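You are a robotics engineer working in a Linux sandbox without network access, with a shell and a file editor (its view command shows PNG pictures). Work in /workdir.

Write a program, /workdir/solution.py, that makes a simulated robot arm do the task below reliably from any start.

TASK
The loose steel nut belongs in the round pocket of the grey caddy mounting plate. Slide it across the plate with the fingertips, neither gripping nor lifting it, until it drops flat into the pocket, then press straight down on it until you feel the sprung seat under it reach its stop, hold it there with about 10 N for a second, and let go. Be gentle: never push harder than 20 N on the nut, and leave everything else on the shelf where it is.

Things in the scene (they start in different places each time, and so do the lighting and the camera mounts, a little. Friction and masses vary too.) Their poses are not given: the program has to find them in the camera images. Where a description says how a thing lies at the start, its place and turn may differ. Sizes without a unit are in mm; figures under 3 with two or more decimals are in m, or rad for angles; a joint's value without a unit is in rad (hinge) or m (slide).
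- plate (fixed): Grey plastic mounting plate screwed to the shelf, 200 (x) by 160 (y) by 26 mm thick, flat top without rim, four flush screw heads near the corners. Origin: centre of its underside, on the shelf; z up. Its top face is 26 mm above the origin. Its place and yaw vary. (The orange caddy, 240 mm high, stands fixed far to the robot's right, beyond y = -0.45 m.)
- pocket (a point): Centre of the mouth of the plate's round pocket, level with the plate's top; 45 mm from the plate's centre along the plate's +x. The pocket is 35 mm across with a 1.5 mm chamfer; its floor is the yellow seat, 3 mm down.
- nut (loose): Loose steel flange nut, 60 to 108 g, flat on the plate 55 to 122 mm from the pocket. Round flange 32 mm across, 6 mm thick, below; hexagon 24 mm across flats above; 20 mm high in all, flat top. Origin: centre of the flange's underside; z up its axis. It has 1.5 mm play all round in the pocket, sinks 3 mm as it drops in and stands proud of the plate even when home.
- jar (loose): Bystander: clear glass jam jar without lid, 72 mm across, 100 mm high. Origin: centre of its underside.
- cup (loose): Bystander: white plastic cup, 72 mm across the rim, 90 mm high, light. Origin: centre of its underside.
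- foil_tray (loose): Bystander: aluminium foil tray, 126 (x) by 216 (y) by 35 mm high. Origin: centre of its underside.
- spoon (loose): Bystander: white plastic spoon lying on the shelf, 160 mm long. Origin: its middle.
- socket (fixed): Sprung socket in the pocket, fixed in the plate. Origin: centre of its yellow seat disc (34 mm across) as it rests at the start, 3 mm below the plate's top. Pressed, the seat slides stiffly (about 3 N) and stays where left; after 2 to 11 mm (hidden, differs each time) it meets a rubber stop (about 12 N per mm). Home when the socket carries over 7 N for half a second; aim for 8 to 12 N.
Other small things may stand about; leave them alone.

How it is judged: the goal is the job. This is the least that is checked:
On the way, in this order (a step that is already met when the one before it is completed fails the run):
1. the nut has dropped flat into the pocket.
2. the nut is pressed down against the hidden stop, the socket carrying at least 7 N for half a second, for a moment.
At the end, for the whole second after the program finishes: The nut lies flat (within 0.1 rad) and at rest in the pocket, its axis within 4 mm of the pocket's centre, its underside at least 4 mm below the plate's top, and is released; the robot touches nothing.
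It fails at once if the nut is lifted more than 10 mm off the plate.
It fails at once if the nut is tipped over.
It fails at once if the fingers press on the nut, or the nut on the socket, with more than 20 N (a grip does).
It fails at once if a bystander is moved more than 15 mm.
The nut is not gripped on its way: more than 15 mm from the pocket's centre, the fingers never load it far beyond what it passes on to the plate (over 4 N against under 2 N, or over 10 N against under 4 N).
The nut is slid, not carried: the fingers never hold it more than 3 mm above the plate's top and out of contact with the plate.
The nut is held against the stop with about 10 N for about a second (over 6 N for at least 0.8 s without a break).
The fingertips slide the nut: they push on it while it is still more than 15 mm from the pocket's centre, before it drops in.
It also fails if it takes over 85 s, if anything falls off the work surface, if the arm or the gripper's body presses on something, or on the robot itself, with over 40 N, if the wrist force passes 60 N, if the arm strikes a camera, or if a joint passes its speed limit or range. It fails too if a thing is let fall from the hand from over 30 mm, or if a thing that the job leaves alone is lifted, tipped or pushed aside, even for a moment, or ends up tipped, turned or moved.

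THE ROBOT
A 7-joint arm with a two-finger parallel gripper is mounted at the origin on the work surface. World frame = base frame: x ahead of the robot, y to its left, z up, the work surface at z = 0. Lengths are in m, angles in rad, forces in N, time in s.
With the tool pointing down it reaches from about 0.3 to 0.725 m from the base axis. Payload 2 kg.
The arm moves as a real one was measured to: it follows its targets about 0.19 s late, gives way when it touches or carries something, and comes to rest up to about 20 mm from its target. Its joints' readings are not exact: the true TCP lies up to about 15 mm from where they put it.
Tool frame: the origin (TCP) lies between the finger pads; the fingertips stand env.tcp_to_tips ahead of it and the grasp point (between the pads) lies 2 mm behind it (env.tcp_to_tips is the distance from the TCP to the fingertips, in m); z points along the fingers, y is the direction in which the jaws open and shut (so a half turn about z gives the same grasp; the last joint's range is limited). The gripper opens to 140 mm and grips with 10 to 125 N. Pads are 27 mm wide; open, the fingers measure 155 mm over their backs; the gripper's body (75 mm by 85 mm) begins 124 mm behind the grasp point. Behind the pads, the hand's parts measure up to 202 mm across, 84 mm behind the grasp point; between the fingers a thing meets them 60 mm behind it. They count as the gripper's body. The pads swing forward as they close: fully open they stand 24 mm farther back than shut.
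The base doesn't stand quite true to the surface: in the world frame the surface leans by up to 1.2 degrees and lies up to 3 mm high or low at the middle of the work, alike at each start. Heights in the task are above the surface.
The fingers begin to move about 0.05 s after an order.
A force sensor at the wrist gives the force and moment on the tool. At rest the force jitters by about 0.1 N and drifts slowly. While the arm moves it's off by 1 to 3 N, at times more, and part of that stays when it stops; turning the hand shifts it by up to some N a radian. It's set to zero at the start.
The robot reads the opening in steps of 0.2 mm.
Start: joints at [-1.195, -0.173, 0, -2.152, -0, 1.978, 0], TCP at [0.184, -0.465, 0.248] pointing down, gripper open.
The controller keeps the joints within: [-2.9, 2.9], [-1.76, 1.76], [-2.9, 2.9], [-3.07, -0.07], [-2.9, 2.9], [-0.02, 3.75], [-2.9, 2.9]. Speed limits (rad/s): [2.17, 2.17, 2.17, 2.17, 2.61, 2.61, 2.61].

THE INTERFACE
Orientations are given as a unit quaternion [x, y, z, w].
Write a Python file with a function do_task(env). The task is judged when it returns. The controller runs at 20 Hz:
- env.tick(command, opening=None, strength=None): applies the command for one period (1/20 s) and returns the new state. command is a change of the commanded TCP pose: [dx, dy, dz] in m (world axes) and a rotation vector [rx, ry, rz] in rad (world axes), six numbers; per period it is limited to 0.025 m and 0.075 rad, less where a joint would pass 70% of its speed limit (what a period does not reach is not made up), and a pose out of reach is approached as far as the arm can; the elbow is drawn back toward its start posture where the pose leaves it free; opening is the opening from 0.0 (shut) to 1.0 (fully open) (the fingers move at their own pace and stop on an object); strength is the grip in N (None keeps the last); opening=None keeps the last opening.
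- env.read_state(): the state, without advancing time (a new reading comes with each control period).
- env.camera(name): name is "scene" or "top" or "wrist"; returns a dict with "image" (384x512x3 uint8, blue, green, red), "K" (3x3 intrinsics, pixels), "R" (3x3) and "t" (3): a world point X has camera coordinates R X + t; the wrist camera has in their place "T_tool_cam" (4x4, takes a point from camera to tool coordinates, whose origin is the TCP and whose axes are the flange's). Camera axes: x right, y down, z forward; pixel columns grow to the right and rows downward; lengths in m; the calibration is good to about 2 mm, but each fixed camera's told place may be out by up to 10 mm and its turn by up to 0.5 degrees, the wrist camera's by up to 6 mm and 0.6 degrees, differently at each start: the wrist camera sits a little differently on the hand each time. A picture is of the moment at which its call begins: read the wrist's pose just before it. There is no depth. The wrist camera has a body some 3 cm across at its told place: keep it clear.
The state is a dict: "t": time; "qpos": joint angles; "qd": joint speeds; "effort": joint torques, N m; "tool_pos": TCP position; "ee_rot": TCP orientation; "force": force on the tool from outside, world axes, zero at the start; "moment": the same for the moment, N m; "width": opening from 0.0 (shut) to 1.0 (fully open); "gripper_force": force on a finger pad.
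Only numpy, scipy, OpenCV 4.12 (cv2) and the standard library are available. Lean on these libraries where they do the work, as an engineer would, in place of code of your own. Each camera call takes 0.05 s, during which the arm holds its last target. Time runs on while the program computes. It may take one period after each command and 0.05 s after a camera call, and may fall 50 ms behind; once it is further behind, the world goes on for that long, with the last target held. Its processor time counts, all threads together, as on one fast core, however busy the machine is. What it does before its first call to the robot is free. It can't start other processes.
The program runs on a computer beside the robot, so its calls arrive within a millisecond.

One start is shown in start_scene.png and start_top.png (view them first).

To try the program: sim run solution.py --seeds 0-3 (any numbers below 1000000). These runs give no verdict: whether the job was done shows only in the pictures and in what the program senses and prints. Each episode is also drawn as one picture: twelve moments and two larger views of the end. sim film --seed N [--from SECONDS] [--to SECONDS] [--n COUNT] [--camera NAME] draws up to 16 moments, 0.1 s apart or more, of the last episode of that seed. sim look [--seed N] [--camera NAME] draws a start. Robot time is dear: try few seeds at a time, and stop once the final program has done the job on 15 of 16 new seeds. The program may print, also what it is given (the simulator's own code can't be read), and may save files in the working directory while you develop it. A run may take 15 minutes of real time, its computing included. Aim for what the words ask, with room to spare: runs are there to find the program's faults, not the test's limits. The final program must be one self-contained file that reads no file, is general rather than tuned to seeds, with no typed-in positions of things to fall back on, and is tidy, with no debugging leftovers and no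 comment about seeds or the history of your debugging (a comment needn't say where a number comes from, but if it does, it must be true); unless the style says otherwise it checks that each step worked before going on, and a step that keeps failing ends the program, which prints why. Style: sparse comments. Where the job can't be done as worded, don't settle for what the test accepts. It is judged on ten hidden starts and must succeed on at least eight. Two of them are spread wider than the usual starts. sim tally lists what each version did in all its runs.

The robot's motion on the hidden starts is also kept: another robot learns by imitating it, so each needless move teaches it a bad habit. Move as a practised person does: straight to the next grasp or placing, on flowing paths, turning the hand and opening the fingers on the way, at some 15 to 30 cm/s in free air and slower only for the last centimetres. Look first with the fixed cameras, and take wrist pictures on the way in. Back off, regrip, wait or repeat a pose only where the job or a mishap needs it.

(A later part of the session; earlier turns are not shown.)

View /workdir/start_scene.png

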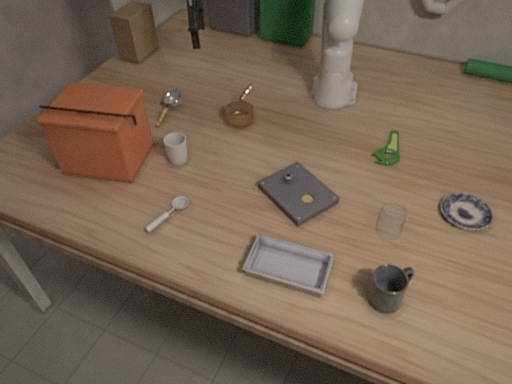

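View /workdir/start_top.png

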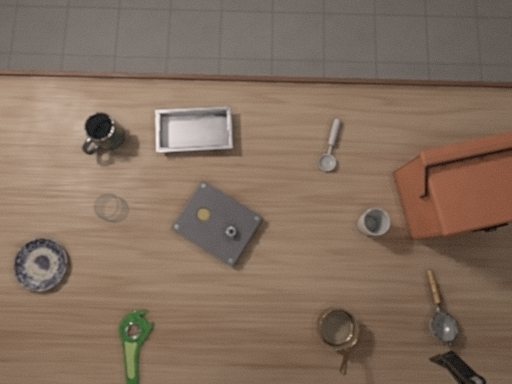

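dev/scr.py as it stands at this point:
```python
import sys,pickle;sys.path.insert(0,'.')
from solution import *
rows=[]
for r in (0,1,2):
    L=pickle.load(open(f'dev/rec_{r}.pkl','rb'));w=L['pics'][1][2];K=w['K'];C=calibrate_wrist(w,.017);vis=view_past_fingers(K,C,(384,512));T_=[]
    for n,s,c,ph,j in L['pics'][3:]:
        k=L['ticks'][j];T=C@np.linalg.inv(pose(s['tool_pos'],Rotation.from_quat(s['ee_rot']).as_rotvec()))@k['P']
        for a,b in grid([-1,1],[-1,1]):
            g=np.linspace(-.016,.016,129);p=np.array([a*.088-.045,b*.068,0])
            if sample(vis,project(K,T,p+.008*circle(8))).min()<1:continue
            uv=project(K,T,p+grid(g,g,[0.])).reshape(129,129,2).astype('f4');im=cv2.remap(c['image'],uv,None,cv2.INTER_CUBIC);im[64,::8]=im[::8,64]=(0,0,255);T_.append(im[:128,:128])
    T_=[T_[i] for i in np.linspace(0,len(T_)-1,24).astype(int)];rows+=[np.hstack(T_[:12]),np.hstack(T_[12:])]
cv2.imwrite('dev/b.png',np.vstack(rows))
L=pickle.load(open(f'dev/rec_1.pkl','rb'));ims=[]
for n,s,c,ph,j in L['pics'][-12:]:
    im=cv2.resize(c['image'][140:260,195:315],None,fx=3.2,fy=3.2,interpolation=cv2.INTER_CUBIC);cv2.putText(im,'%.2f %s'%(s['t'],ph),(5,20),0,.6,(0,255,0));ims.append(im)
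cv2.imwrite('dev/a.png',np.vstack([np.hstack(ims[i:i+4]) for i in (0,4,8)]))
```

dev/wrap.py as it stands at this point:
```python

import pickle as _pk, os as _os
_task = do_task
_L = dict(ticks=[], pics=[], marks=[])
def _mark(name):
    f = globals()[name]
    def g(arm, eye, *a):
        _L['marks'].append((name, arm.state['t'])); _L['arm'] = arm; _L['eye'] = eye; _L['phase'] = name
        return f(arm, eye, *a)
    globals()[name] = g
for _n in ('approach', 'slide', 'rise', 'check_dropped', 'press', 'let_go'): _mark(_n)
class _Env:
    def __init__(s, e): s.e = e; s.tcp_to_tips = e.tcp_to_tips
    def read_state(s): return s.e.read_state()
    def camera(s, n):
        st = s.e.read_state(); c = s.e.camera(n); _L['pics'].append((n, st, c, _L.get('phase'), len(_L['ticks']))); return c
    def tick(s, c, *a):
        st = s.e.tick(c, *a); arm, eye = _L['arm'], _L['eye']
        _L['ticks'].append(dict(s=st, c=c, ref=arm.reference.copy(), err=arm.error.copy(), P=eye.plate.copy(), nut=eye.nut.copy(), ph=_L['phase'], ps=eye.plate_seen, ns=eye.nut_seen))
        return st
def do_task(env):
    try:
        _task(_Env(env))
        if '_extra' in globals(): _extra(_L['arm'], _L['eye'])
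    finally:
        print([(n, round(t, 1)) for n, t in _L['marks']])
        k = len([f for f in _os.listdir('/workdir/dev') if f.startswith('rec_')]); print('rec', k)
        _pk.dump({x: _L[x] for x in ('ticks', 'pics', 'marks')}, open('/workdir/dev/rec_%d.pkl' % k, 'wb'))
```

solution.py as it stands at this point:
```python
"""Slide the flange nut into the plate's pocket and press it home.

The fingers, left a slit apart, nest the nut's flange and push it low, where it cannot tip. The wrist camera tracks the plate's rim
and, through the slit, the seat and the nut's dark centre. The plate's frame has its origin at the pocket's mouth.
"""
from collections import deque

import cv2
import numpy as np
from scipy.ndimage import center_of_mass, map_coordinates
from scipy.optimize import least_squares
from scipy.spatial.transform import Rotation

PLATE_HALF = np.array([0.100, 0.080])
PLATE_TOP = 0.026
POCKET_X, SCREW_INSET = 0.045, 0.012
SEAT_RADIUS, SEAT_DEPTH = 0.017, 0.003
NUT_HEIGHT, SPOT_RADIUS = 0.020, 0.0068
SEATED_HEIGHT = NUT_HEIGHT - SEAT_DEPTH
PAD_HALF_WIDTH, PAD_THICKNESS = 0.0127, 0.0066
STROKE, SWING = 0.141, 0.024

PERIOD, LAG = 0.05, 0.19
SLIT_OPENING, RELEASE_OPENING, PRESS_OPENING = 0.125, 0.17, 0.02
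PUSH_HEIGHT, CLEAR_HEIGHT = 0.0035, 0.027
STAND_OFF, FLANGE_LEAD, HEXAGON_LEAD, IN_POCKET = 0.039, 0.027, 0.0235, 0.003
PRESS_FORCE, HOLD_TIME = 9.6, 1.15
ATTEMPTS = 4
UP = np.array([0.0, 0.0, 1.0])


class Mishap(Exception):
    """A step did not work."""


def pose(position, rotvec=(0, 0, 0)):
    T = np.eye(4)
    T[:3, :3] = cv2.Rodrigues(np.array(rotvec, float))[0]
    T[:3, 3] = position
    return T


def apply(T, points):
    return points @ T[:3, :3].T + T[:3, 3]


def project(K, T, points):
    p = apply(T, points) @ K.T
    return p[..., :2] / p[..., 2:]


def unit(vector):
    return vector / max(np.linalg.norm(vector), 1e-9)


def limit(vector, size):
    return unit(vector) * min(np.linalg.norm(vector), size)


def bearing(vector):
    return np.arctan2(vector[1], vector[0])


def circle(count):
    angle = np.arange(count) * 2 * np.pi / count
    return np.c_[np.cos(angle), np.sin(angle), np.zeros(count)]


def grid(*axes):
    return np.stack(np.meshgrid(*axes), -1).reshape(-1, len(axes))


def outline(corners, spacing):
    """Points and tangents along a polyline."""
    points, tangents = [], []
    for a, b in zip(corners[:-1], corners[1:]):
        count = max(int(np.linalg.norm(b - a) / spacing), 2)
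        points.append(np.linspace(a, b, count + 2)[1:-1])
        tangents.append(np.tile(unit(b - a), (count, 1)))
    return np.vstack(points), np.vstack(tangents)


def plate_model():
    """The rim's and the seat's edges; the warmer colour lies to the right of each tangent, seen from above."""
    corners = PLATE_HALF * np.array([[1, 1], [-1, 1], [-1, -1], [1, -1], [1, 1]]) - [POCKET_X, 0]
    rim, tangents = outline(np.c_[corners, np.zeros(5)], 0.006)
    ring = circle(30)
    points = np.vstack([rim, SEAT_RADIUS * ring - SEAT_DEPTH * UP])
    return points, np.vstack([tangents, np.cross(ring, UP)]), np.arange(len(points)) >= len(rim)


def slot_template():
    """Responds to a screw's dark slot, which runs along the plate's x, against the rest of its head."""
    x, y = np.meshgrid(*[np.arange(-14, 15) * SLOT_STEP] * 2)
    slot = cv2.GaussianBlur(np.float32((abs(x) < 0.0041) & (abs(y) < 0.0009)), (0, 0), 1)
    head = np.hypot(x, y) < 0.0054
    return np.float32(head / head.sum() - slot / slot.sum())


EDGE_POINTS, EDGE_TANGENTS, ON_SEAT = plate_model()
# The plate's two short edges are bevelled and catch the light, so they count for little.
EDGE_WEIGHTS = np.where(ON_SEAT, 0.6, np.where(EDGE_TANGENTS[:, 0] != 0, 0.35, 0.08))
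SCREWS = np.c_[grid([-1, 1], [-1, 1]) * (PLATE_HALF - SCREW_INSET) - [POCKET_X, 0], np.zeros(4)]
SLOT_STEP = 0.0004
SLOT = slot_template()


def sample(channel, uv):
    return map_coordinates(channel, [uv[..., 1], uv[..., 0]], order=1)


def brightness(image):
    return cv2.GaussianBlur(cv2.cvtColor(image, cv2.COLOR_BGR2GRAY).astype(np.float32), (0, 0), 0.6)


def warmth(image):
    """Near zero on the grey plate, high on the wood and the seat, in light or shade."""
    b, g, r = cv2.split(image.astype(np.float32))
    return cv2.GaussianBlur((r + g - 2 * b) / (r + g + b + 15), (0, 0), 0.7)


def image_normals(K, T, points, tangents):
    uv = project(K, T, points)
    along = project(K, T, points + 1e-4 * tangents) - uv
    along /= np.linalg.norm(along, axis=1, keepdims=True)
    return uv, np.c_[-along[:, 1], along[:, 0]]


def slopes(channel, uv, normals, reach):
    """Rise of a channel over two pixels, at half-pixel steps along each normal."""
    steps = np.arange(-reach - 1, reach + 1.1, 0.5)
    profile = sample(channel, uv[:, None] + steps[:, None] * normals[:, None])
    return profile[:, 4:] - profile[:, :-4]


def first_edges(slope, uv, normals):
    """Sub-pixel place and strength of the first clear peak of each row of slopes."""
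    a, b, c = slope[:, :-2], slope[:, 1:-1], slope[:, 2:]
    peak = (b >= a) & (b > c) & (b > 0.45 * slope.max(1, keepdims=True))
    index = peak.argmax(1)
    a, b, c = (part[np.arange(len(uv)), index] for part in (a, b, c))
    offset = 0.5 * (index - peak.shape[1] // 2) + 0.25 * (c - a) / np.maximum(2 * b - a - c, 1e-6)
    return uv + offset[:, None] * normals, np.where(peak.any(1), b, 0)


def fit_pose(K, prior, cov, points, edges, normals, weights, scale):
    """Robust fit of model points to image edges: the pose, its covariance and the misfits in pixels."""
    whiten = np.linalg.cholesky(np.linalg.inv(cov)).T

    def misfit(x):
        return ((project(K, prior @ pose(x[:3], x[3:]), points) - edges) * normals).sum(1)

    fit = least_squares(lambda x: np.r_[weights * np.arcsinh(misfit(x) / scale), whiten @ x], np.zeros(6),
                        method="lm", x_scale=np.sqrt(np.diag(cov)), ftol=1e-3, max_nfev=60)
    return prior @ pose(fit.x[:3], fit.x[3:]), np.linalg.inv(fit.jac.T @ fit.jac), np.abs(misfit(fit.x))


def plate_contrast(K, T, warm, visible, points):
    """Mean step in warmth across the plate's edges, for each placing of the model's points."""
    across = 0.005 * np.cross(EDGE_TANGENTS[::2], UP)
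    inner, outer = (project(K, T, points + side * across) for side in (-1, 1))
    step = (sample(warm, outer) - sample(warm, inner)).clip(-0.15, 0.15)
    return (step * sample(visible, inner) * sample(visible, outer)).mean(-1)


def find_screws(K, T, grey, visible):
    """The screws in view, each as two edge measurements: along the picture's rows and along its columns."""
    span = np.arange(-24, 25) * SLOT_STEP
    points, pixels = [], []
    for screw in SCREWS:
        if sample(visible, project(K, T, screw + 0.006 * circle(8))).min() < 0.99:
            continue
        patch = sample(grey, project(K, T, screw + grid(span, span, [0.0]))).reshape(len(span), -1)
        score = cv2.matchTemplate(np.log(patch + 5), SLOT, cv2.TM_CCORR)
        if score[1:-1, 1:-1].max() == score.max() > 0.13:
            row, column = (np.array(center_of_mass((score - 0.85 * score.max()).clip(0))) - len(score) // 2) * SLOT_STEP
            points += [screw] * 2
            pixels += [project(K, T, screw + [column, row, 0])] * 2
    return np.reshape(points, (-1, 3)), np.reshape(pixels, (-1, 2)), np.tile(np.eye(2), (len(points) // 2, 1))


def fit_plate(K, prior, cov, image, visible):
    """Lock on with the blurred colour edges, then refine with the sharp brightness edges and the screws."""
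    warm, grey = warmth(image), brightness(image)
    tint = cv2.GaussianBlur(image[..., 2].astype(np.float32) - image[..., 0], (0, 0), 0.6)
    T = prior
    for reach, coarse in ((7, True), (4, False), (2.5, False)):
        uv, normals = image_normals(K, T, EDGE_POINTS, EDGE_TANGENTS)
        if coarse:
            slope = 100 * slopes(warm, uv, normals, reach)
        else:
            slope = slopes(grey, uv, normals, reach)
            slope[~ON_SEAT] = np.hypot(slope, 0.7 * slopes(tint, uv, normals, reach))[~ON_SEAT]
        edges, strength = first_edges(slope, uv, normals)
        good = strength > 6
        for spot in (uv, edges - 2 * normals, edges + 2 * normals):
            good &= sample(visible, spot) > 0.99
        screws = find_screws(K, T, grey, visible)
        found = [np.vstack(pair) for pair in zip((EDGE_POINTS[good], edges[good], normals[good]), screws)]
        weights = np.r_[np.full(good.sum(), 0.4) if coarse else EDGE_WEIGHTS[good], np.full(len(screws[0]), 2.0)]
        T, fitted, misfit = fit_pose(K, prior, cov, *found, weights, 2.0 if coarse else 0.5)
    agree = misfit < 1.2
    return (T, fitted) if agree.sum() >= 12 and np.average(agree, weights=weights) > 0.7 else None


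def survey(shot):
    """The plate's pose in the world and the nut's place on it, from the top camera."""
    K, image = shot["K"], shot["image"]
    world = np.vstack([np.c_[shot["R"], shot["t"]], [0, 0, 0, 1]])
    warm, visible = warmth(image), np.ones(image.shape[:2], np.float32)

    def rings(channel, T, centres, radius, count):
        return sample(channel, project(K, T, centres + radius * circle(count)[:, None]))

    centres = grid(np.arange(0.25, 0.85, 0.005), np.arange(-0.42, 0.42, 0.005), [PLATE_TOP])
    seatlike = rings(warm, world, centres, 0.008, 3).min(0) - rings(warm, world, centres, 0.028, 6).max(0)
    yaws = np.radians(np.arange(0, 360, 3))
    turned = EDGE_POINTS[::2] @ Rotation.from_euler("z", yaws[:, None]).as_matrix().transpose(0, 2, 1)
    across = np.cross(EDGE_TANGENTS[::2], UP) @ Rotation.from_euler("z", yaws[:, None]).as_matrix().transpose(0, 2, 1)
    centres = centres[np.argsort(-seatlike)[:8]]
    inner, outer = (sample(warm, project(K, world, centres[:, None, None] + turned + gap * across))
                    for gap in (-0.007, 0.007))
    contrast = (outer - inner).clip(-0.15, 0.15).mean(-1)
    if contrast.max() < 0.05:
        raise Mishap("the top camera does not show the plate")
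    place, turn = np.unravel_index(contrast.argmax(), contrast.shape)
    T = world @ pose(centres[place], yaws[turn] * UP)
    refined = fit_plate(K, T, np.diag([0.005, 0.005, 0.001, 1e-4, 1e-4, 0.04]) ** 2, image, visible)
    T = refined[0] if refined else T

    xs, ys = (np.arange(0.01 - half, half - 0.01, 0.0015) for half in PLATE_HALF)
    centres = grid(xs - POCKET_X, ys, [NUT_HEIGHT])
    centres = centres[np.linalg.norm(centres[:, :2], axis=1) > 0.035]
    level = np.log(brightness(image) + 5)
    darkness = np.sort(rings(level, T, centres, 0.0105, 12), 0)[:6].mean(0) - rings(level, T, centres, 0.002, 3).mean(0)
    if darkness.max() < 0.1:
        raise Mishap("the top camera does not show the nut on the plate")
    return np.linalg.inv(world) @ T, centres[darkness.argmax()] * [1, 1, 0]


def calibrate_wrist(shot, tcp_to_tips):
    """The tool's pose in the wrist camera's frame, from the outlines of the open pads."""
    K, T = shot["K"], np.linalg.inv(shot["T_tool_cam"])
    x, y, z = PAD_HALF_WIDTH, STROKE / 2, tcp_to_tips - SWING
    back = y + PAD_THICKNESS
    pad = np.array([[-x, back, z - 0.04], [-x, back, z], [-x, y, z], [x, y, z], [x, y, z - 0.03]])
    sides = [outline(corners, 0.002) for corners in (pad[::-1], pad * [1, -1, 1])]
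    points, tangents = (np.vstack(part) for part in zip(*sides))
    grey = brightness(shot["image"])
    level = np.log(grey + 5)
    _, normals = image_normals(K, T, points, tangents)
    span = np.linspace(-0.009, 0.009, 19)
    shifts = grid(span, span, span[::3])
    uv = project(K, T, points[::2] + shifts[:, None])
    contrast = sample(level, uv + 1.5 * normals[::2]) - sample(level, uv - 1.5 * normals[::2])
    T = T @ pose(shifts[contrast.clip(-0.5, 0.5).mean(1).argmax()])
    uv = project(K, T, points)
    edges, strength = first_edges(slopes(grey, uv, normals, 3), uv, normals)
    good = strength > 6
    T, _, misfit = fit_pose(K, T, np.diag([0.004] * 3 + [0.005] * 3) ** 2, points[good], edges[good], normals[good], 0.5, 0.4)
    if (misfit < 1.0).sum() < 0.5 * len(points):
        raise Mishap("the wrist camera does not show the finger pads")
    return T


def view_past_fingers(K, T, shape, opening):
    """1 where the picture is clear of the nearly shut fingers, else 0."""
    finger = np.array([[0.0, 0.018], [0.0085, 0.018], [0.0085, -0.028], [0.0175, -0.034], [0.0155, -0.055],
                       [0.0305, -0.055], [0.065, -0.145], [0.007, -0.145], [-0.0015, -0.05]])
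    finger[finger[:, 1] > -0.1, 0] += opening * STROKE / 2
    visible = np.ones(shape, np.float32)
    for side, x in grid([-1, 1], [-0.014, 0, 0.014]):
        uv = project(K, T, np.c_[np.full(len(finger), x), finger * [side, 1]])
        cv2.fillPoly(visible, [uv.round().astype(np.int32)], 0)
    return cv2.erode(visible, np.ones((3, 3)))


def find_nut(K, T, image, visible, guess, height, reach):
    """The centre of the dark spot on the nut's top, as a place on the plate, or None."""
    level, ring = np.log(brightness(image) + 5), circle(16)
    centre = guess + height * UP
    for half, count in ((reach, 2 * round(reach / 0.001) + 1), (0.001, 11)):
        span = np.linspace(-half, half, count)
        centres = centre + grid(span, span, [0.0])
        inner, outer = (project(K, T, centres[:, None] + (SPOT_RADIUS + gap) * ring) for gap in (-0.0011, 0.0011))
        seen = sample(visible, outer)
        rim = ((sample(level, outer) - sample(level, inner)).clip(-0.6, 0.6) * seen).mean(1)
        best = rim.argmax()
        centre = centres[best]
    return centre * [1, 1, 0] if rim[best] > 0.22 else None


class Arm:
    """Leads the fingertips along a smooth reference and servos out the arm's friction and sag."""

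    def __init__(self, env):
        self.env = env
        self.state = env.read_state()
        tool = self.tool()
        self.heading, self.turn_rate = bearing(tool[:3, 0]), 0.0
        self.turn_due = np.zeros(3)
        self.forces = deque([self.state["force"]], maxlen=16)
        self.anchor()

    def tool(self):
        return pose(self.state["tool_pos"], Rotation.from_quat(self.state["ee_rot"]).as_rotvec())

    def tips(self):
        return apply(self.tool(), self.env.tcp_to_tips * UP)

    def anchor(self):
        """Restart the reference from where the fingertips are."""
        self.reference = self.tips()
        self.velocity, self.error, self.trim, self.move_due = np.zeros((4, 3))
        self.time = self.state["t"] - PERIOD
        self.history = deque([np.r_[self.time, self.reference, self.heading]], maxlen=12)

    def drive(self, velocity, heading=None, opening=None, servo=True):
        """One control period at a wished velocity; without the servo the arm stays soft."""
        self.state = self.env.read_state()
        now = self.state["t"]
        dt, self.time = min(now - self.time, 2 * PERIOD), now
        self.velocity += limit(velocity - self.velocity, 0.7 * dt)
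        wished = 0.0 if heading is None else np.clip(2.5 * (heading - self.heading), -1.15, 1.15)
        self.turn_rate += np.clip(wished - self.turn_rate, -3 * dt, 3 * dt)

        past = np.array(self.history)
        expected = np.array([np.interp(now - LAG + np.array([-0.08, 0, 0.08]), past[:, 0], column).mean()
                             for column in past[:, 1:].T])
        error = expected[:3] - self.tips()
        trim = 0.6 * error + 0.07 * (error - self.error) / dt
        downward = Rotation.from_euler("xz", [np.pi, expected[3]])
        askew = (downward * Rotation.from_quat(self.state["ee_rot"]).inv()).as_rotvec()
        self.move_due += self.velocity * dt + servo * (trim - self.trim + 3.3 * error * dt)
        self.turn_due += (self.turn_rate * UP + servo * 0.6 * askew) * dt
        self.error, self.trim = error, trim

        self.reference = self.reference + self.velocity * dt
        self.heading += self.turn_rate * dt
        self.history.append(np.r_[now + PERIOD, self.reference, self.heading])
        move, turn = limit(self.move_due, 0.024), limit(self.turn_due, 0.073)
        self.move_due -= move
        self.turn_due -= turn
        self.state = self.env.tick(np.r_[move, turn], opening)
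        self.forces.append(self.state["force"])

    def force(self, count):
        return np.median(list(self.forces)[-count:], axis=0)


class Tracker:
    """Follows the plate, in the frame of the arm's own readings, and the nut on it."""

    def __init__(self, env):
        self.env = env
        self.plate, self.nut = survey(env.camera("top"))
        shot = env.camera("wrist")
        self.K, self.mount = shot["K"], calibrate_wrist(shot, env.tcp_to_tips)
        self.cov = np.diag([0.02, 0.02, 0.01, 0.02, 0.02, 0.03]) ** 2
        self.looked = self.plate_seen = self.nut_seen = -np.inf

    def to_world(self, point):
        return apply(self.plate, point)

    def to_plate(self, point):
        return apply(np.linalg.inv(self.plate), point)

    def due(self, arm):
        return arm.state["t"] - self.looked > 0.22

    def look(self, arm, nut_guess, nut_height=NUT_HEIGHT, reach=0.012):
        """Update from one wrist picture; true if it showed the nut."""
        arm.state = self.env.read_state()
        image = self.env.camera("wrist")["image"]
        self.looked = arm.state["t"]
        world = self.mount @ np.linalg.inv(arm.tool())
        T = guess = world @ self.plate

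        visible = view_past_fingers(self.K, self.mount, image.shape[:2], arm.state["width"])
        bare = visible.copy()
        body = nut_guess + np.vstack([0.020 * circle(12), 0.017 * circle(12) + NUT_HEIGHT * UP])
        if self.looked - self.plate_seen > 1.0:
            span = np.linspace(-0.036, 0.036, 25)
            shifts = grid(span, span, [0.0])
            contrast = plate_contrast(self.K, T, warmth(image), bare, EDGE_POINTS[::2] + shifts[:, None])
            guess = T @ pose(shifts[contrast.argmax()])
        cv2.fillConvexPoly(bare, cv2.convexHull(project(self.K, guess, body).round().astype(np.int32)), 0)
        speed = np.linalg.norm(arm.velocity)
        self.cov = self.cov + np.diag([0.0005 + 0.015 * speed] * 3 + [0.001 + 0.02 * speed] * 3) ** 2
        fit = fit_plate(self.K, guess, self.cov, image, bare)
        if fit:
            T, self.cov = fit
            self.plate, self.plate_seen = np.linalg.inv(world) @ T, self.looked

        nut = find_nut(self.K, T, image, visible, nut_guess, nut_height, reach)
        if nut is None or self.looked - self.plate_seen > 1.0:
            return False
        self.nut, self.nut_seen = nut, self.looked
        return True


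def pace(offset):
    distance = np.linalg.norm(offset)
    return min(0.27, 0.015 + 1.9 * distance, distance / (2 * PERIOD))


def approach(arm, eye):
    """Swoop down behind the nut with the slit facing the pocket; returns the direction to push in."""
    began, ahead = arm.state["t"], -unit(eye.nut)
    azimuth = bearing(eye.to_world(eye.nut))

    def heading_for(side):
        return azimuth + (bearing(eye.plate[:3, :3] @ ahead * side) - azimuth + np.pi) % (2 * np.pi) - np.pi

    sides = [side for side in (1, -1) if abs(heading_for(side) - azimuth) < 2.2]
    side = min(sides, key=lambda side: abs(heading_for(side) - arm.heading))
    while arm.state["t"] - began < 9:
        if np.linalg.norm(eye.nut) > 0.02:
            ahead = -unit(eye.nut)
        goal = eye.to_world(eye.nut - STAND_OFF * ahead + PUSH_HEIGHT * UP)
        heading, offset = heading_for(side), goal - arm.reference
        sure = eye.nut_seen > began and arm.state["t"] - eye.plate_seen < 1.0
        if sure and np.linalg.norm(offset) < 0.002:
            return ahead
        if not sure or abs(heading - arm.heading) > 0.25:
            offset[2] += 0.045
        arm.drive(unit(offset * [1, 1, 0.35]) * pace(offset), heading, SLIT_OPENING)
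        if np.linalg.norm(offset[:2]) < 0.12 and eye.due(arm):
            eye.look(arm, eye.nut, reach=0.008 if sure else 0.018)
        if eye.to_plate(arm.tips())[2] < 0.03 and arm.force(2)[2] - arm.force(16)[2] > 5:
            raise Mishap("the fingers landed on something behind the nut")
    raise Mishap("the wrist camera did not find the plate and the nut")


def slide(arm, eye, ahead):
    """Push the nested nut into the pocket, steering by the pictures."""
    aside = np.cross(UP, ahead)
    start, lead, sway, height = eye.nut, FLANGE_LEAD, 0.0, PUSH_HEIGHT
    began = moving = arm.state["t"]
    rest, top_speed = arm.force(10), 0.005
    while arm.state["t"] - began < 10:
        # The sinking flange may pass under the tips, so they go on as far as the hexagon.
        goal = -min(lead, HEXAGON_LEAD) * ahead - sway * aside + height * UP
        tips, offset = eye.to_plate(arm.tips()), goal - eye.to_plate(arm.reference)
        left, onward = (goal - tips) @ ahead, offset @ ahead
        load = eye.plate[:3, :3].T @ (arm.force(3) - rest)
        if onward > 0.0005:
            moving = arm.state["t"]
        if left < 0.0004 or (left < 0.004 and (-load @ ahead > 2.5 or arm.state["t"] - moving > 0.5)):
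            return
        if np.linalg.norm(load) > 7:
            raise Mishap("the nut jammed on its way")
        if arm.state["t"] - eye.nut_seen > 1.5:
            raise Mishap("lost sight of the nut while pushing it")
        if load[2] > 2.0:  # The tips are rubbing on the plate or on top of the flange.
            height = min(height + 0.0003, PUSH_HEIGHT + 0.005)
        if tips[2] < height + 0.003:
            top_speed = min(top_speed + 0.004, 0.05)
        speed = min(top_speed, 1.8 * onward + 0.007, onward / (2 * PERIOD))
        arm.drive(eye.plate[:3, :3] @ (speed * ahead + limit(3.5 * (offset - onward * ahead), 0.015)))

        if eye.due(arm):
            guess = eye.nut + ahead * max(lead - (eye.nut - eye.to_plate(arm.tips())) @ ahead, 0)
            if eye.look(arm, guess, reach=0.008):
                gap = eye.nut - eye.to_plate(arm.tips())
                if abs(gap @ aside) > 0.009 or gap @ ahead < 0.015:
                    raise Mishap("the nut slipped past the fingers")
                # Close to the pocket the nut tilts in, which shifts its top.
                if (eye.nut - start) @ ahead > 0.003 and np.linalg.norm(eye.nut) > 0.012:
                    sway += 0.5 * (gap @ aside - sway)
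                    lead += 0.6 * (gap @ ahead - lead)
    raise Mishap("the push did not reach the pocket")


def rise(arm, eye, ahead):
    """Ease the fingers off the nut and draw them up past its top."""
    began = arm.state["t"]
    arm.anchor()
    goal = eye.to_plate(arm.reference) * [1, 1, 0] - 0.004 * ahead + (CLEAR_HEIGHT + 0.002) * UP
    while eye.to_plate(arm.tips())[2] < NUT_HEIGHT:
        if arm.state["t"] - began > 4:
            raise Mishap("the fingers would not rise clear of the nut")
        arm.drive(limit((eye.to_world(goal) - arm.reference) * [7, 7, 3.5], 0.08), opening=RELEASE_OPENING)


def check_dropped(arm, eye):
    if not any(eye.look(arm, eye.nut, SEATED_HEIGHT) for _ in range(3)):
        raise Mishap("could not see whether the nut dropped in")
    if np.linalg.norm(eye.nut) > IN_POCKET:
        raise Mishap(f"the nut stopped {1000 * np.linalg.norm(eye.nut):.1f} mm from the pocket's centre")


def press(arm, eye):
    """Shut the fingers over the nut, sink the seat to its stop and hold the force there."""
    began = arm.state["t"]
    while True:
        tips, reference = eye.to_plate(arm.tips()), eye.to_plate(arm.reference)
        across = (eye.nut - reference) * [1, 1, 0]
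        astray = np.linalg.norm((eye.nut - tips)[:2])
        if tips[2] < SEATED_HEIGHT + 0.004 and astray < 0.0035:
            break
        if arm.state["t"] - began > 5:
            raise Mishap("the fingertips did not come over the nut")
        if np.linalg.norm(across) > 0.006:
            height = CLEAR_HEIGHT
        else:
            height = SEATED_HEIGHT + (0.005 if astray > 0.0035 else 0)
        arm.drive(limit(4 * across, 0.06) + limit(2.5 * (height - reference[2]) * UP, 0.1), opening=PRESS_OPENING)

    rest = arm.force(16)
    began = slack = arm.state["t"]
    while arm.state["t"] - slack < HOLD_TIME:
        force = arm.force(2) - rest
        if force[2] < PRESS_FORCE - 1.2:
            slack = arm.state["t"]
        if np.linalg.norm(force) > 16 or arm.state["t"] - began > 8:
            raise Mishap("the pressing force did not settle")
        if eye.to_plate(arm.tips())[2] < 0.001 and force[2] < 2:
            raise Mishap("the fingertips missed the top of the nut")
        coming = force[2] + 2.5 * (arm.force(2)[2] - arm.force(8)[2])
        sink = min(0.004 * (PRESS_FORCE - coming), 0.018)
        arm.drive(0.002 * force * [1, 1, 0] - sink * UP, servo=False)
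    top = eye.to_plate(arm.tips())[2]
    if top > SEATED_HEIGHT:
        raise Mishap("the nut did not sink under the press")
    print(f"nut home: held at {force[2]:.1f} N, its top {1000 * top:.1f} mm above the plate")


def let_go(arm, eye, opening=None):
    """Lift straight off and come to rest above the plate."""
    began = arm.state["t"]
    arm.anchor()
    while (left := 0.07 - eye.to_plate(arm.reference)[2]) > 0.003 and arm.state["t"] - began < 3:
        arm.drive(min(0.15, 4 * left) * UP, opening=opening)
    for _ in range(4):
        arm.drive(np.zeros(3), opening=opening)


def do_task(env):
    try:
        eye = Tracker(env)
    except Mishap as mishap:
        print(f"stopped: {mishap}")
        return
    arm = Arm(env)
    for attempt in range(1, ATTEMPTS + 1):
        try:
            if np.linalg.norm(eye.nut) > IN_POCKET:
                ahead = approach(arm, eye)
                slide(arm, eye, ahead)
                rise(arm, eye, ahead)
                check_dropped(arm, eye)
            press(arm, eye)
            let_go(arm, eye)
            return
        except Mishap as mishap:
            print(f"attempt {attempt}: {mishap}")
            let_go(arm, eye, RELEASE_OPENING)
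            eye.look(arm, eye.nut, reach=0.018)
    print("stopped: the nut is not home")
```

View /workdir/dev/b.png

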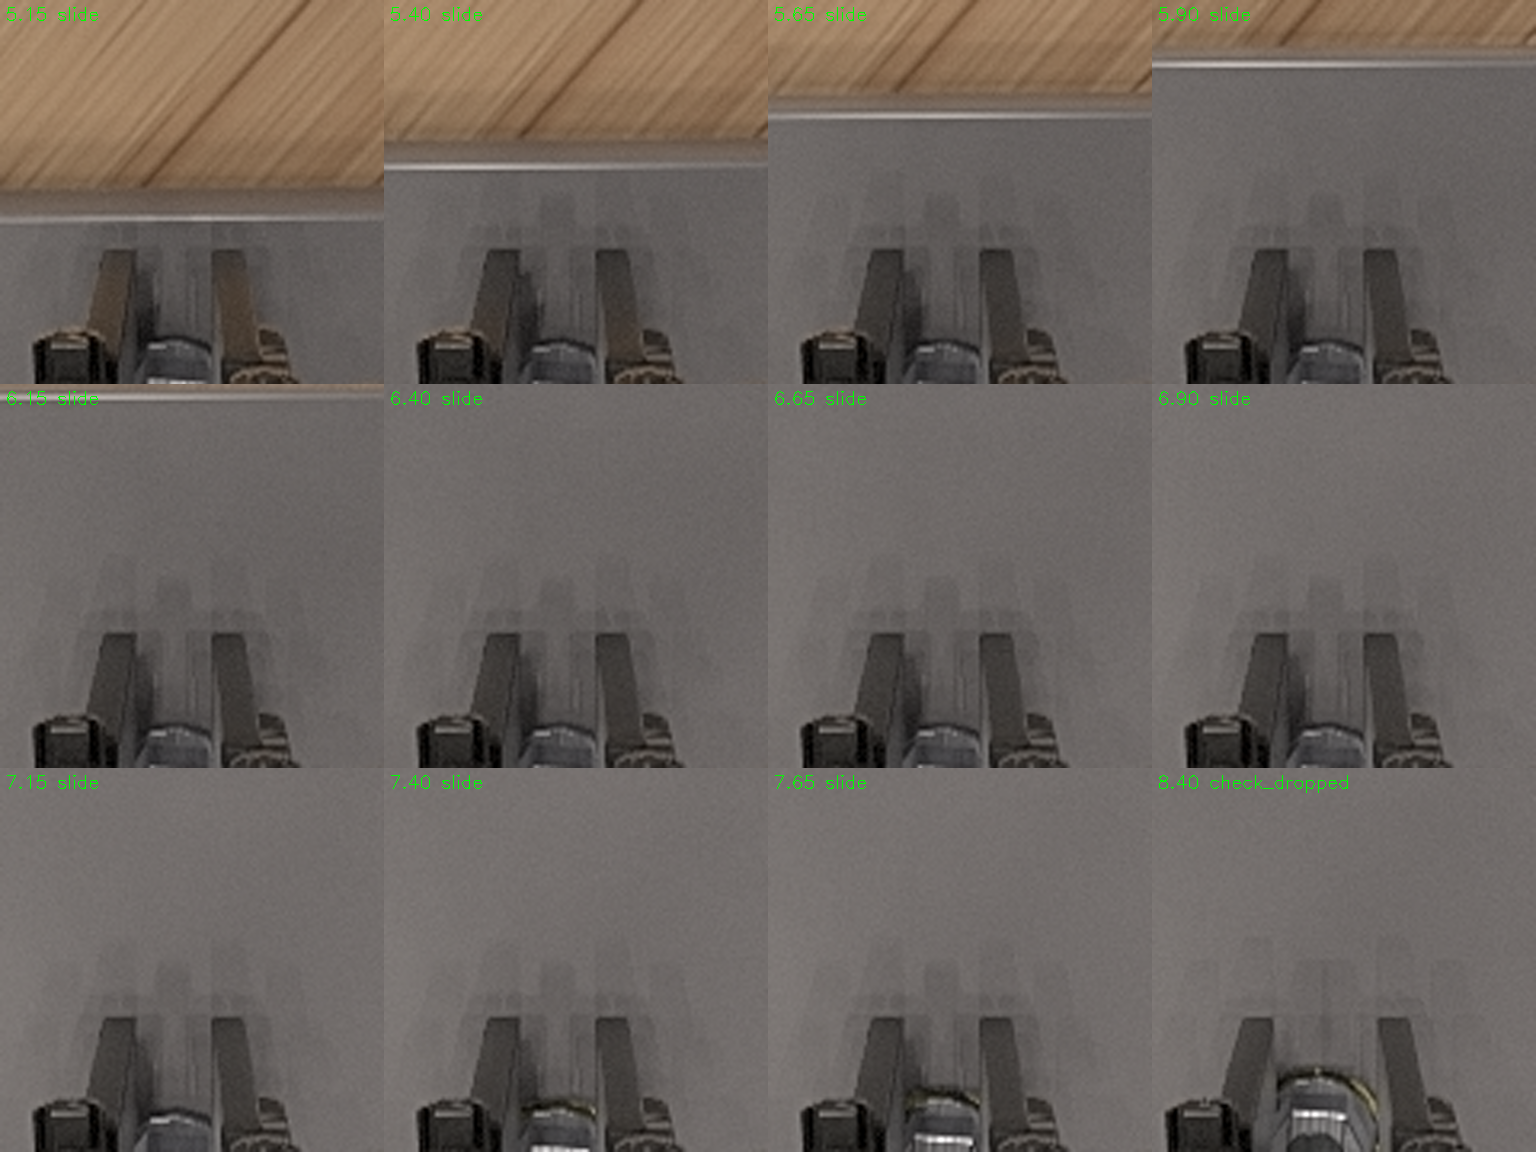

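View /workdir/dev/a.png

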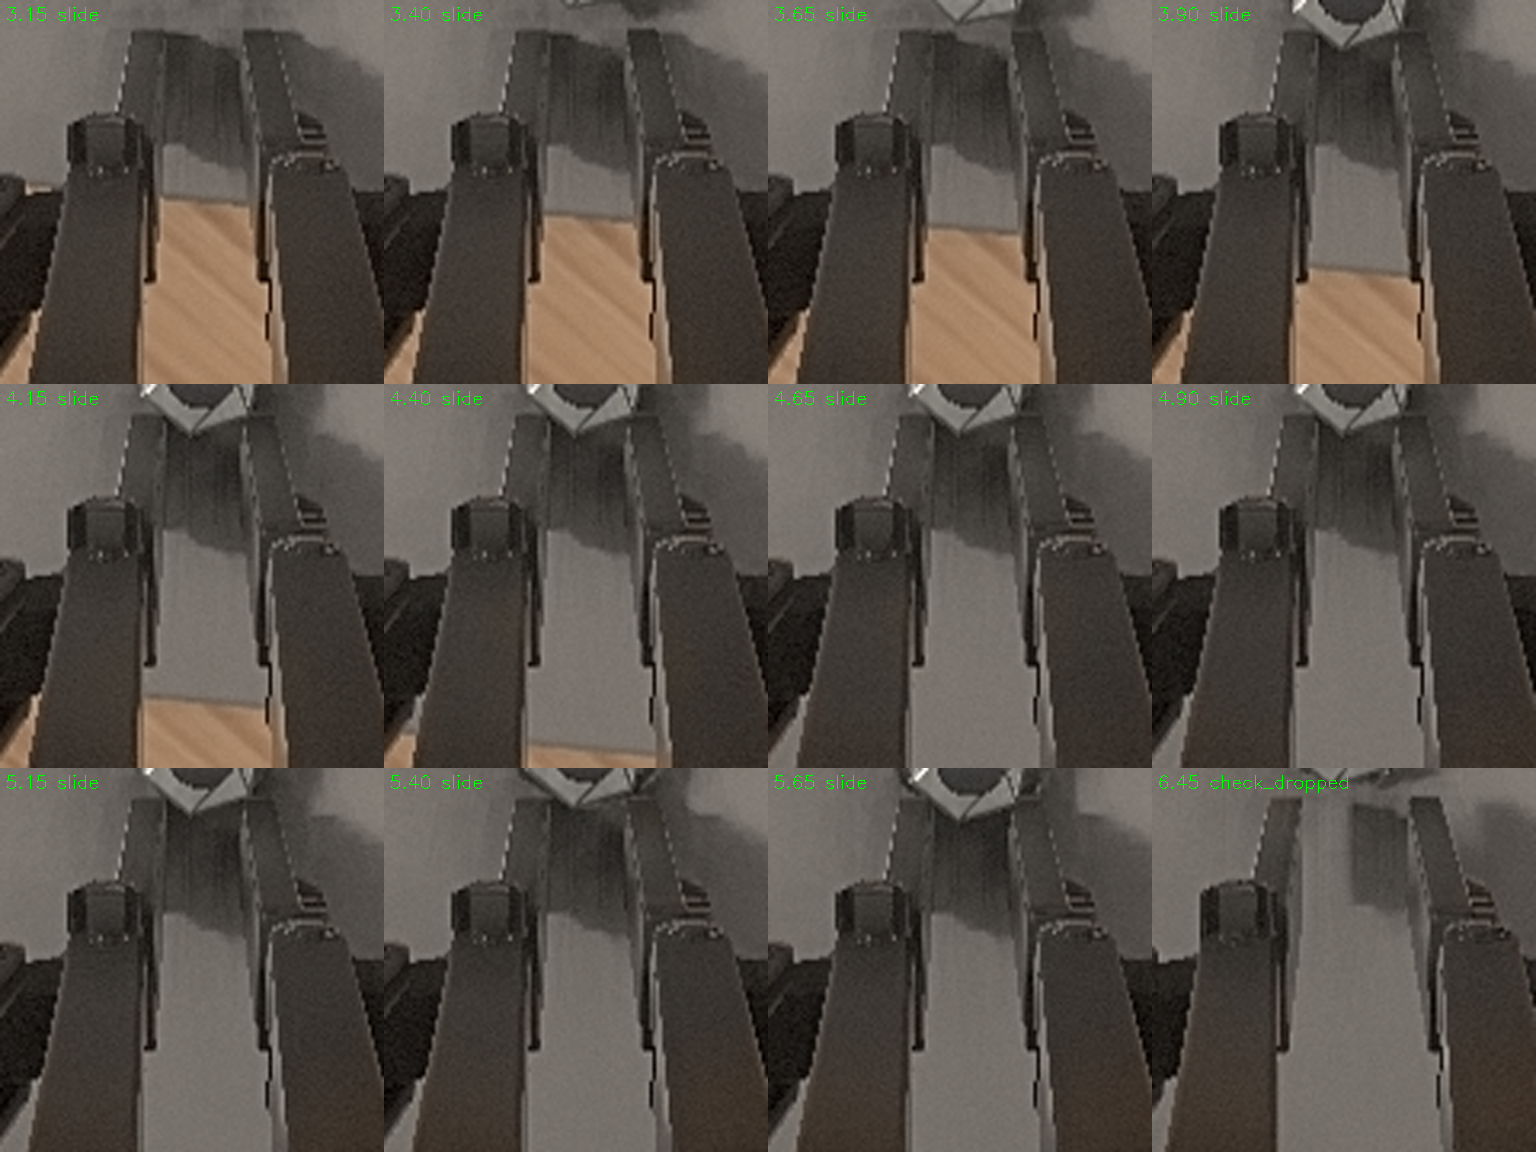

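```bash
cd /workdir; cat > dev/p4.py <<'E'
exec(open('dev/ed.py').read())
between("def press(","def let_go",'''def settle_on_nut(arm, eye):
    """Shut the fingers over the nut and lower them until they feel it; returns the unloaded force reading."""
    began, rest = arm.state["t"], arm.force(16)
    while arm.state["t"] - began < 6:
        tips, reference = eye.to_plate(arm.tips()), eye.to_plate(arm.reference)
        if tips[2] > SEATED_HEIGHT + 0.003:
            rest = arm.force(16)
        elif arm.force(2)[2] - rest[2] > 1.3:
            return rest
        if tips[2] < 0.001:
            break
        across = (eye.nut - reference) * [1, 1, 0]
        if np.linalg.norm(across) > 0.008 or np.linalg.norm((eye.nut - tips)[:2]) > 0.012:
            climb = max(3 * (CLEAR_HEIGHT - reference[2]), -0.1)
        else:
            climb = -np.clip(2 * (reference[2] - SEATED_HEIGHT), 0.014, 0.1)
        arm.drive(eye.plate[:3, :3] @ (limit(4 * across, 0.06) + climb * UP), opening=PRESS_OPENING)
    raise Mishap("the fingertips did not meet the top of the nut")


def press(arm, eye, rest):
    """Sink the seat to its stop and hold the force there, yielding to sideways force."""
    began = slack = arm.state["t"]
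    while arm.state["t"] - slack < HOLD_TIME:
        force = arm.force(2) - rest
        if force[2] < PRESS_FORCE - 1.2:
            slack = arm.state["t"]
        if np.linalg.norm(force) > 16 or arm.state["t"] - began > 8:
            raise Mishap("the pressing force did not settle")
        coming = force[2] + 1.5 * (arm.force(2)[2] - arm.force(8)[2])
        sink = min(0.004 * (PRESS_FORCE - coming), 0.02)
        arm.drive(0.002 * force * [1, 1, 0] - sink * UP, servo=False)
    top = eye.to_plate(arm.tips())[2]
    if top > SEATED_HEIGHT:
        raise Mishap("the nut did not sink under the press")
    print(f"nut home: held at {force[2]:.1f} N, its top {1000 * top:.1f} mm above the plate")


''')
rep("            press(arm, eye)\n","            press(arm, eye, settle_on_nut(arm, eye))\n")
open('solution.py','w').write(s)
E
python3 dev/p4.py; sed -i "s/'check_dropped', 'press'/'check_dropped', 'settle_on_nut', 'press'/" dev/wrap.py
cat > dev/summ.py <<'E'
import sys,pickle;sys.path.insert(0,'.')
from solution import *
ims=[]
for r in sys.argv[1:]:
    L=pickle.load(open(f'dev/rec_{r}.pkl','rb'));T=L['ticks']
    def tips(k):s=k['s'];return apply(np.linalg.inv(k['P'])@pose(s['tool_pos'],Rotation.from_quat(s['ee_rot']).as_rotvec()),.017*UP)*1e3
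    ph=lambda n:[k for k in T if k['ph']==n]
    sl=ph('slide');n0=sl[0]['nut'];a=-unit(n0);b=np.cross(UP,a);F=np.array([k['s']['force'] for k in sl]);F=F-np.median(F[:8],0)
    z=np.array([tips(k)[2] for k in sl[10:]]);near=min(sl,key=lambda k:abs(np.linalg.norm(k['nut'])-.012))
    o='%s d%3.0f z[%.1f %.1f] Fxy %.1f Fz %.1f lat@12 %4.1f blind %.2f/%.2f'%(r,np.linalg.norm(n0)*1e3,z.min(),z.max(),np.linalg.norm(F[:,:2],axis=1).max(),F[:,2].max(),near['nut']@b*1e3,max(k['s']['t']-k['ps'] for k in sl),max(k['s']['t']-k['ns'] for k in sl))
    pr=ph('press')
    if pr:
        f=np.array([k['s']['force'] for k in pr])-np.median([k['s']['force'] for k in T[-6:]],0)
        o+=' nut(%4.1f %4.1f) touch z %.1f off %.1f end z %.1f Fmax %.1f Fside %.1f t>7N %.2f t8-12 %.2f'%(pr[0]['nut']@a*1e3,pr[0]['nut']@b*1e3,tips(pr[0])[2],np.linalg.norm(tips(pr[0])[:2]-pr[0]['nut'][:2]*1e3),tips(pr[-1])[2],f[:,2].max(),np.linalg.norm(f[:,:2],axis=1).max(),(f[:,2]>7).sum()*.05,((f[:,2]>8)&(f[:,2]<12)).sum()*.05)
    print(o,'T %.1f'%T[-1]['s']['t'])
    w=L['pics'][1][2];C=calibrate_wrist(w,.017)
    P=[p for p in L['pics'] if p[3] in('slide','check_dropped')]
    row=[]
    for n,s,c,p,j in P[-6:]:
        uv=project(w['K'],C@np.linalg.inv(pose(s['tool_pos'],Rotation.from_quat(s['ee_rot']).as_rotvec()))@T[j]['P'],np.array([0,0,.005]))
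        im=cv2.resize(cv2.getRectSubPix(c['image'],(80,80),tuple(uv)),None,fx=3,fy=3,interpolation=cv2.INTER_CUBIC);cv2.putText(im,'%s %.2f %s'%(r,s['t'],p[:5]),(5,15),0,.5,(0,255,0));row.append(im)
    ims.append(np.hstack(row))
cv2.imwrite('dev/a.png',np.vstack(ims))
E
cat solution.py dev/wrap.py > dev/run.py; sim run dev/run.py --seeds 6-8 | grep -v drawn; sim run dev/run.py --seeds 0-1 | grep -v drawn;  python3 dev/summ.py 3 4 5 6 7 8 9
```

View /workdir/dev/a.png

```text
seed 6: ran (13.6 s)
  peaks (forces smoothed over 0.04 s; joint_speed as a share of its limit): {'wrist_N': 10.8, 'joint_speed': 0.29}
  printed:
    nut home: held at 10.4 N, its top 8.6 mm above the plate
    [('approach', 0.1), ('slide', 4.0), ('rise', 6.3), ('check_dropped', 6.8), ('settle_on_nut', 6.8), ('press', 8.4), ('let_go', 11.2)]
    rec 6
seed 7: ran (13.55 s)
  peaks (forces smoothed over 0.04 s; joint_speed as a share of its limit): {'wrist_N': 10.89, 'joint_speed': 0.4}
  printed:
    nut home: held at 10.1 N, its top 13.1 mm above the plate
    [('approach', 0.1), ('slide', 4.2), ('rise', 6.8), ('check_dropped', 7.3), ('settle_on_nut', 7.3), ('press', 8.8), ('let_go', 11.2)]
    rec 5
seed 8: ran (14.2 s)
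  peaks (forces smoothed over 0.04 s; joint_speed as a share of its limit): {'wrist_N': 10.81, 'joint_speed': 0.28}
  printed:
    nut home: held at 10.4 N, its top 8.5 mm above the plate
    [('approach', 0.1), ('slide', 4.3), ('rise', 7.0), ('check_dropped', 7.5), ('settle_on_nut', 7.5), ('press', 9.1), ('let_go', 11.8)]
    rec 7
3 run
seed 0: ran (13.8 s)
  peaks (forces smoothed over 0.04 s; joint_speed as a share of its limit): {'wrist_N': 10.57, 'joint_speed': 0.35}
  printed:
    nut home: held at 10.3 N, its top 12.0 mm above the plate
    [('approach', 0.1), ('slide', 3.9), ('rise', 6.8), ('check_dropped', 7.3), ('settle_on_nut', 7.3), ('press', 8.9), ('let_go', 11.5)]
    rec 8
seed 1: ran (32.0 s)
  peaks (forces smoothed over 0.04 s; joint_speed as a share of its limit): {'wrist_N': 3.43, 'joint_speed': 0.3}
  printed:
    attempt 1: lost sight of the nut while pushing it
    attempt 2: could not see whether the nut dropped in
    attempt 3: the wrist camera did not find the plate and the nut
    attempt 4: the wrist camera did not find the plate and the nut
    stopped: the nut is not home
    [('approach', 0.1), ('slide', 4.0), ('let_go', 4.4), ('approach', 5.5), ('slide', 6.7), ('rise', 9.6), ('check_dropped', 10.2), ('let_go', 10.2), ('approach', 11.2), ('let_go', 20.2), ('approach', 20.9), ('let_go', 29.9)]
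    rec 9
2 run
3 d116 z[1.6 5.0] Fxy 1.5 Fz 0.6 lat@12 -0.4 blind 0.25/0.25 nut(-0.7  0.0) touch z 25.6 off 25.0 end z 13.0 Fmax 10.0 Fside 1.8 t>7N 1.70 t8-12 1.35 T 14.3
4 d 73 z[3.0 3.7] Fxy 1.0 Fz 0.9 lat@12 -2.1 blind 0.25/0.25 nut(-0.2 -0.8) touch z 24.6 off 27.2 end z 13.1 Fmax 10.0 Fside 1.8 t>7N 1.50 t8-12 1.25 T 12.0
5 d 60 z[0.6 3.8] Fxy 1.1 Fz 1.1 lat@12 -0.6 blind 0.25/0.25 nut(-0.3 -0.5) touch z 16.6 off 3.4 end z 13.1 Fmax 10.3 Fside 2.9 t>7N 1.65 t8-12 1.20 T 12.2
6 d 51 z[2.5 4.2] Fxy 1.0 Fz 1.0 lat@12 -1.5 blind 0.25/0.25 nut(-0.1 -0.9) touch z 16.7 off 0.1 end z 8.6 Fmax 10.4 Fside 1.4 t>7N 1.75 t8-12 1.40 T 12.3
7 d 63 z[2.7 4.2] Fxy 1.0 Fz 0.5 lat@12 -1.2 blind 0.25/0.25 nut( 1.2 -0.0) touch z 16.4 off 0.3 end z 8.5 Fmax 10.6 Fside 1.6 t>7N 1.55 t8-12 1.30 T 12.9
8 d 59 z[2.5 6.0] Fxy 2.1 Fz 4.0 lat@12  0.4 blind 0.25/0.25 nut( 0.2  0.0) touch z 16.2 off 0.6 end z 12.0 Fmax 10.2 Fside 1.3 t>7N 1.60 t8-12 1.30 T 12.5
9 d 69 z[2.9 5.7] Fxy 1.4 Fz 3.8 lat@12 -2.3 blind 0.25/1.50 T 30.6
```

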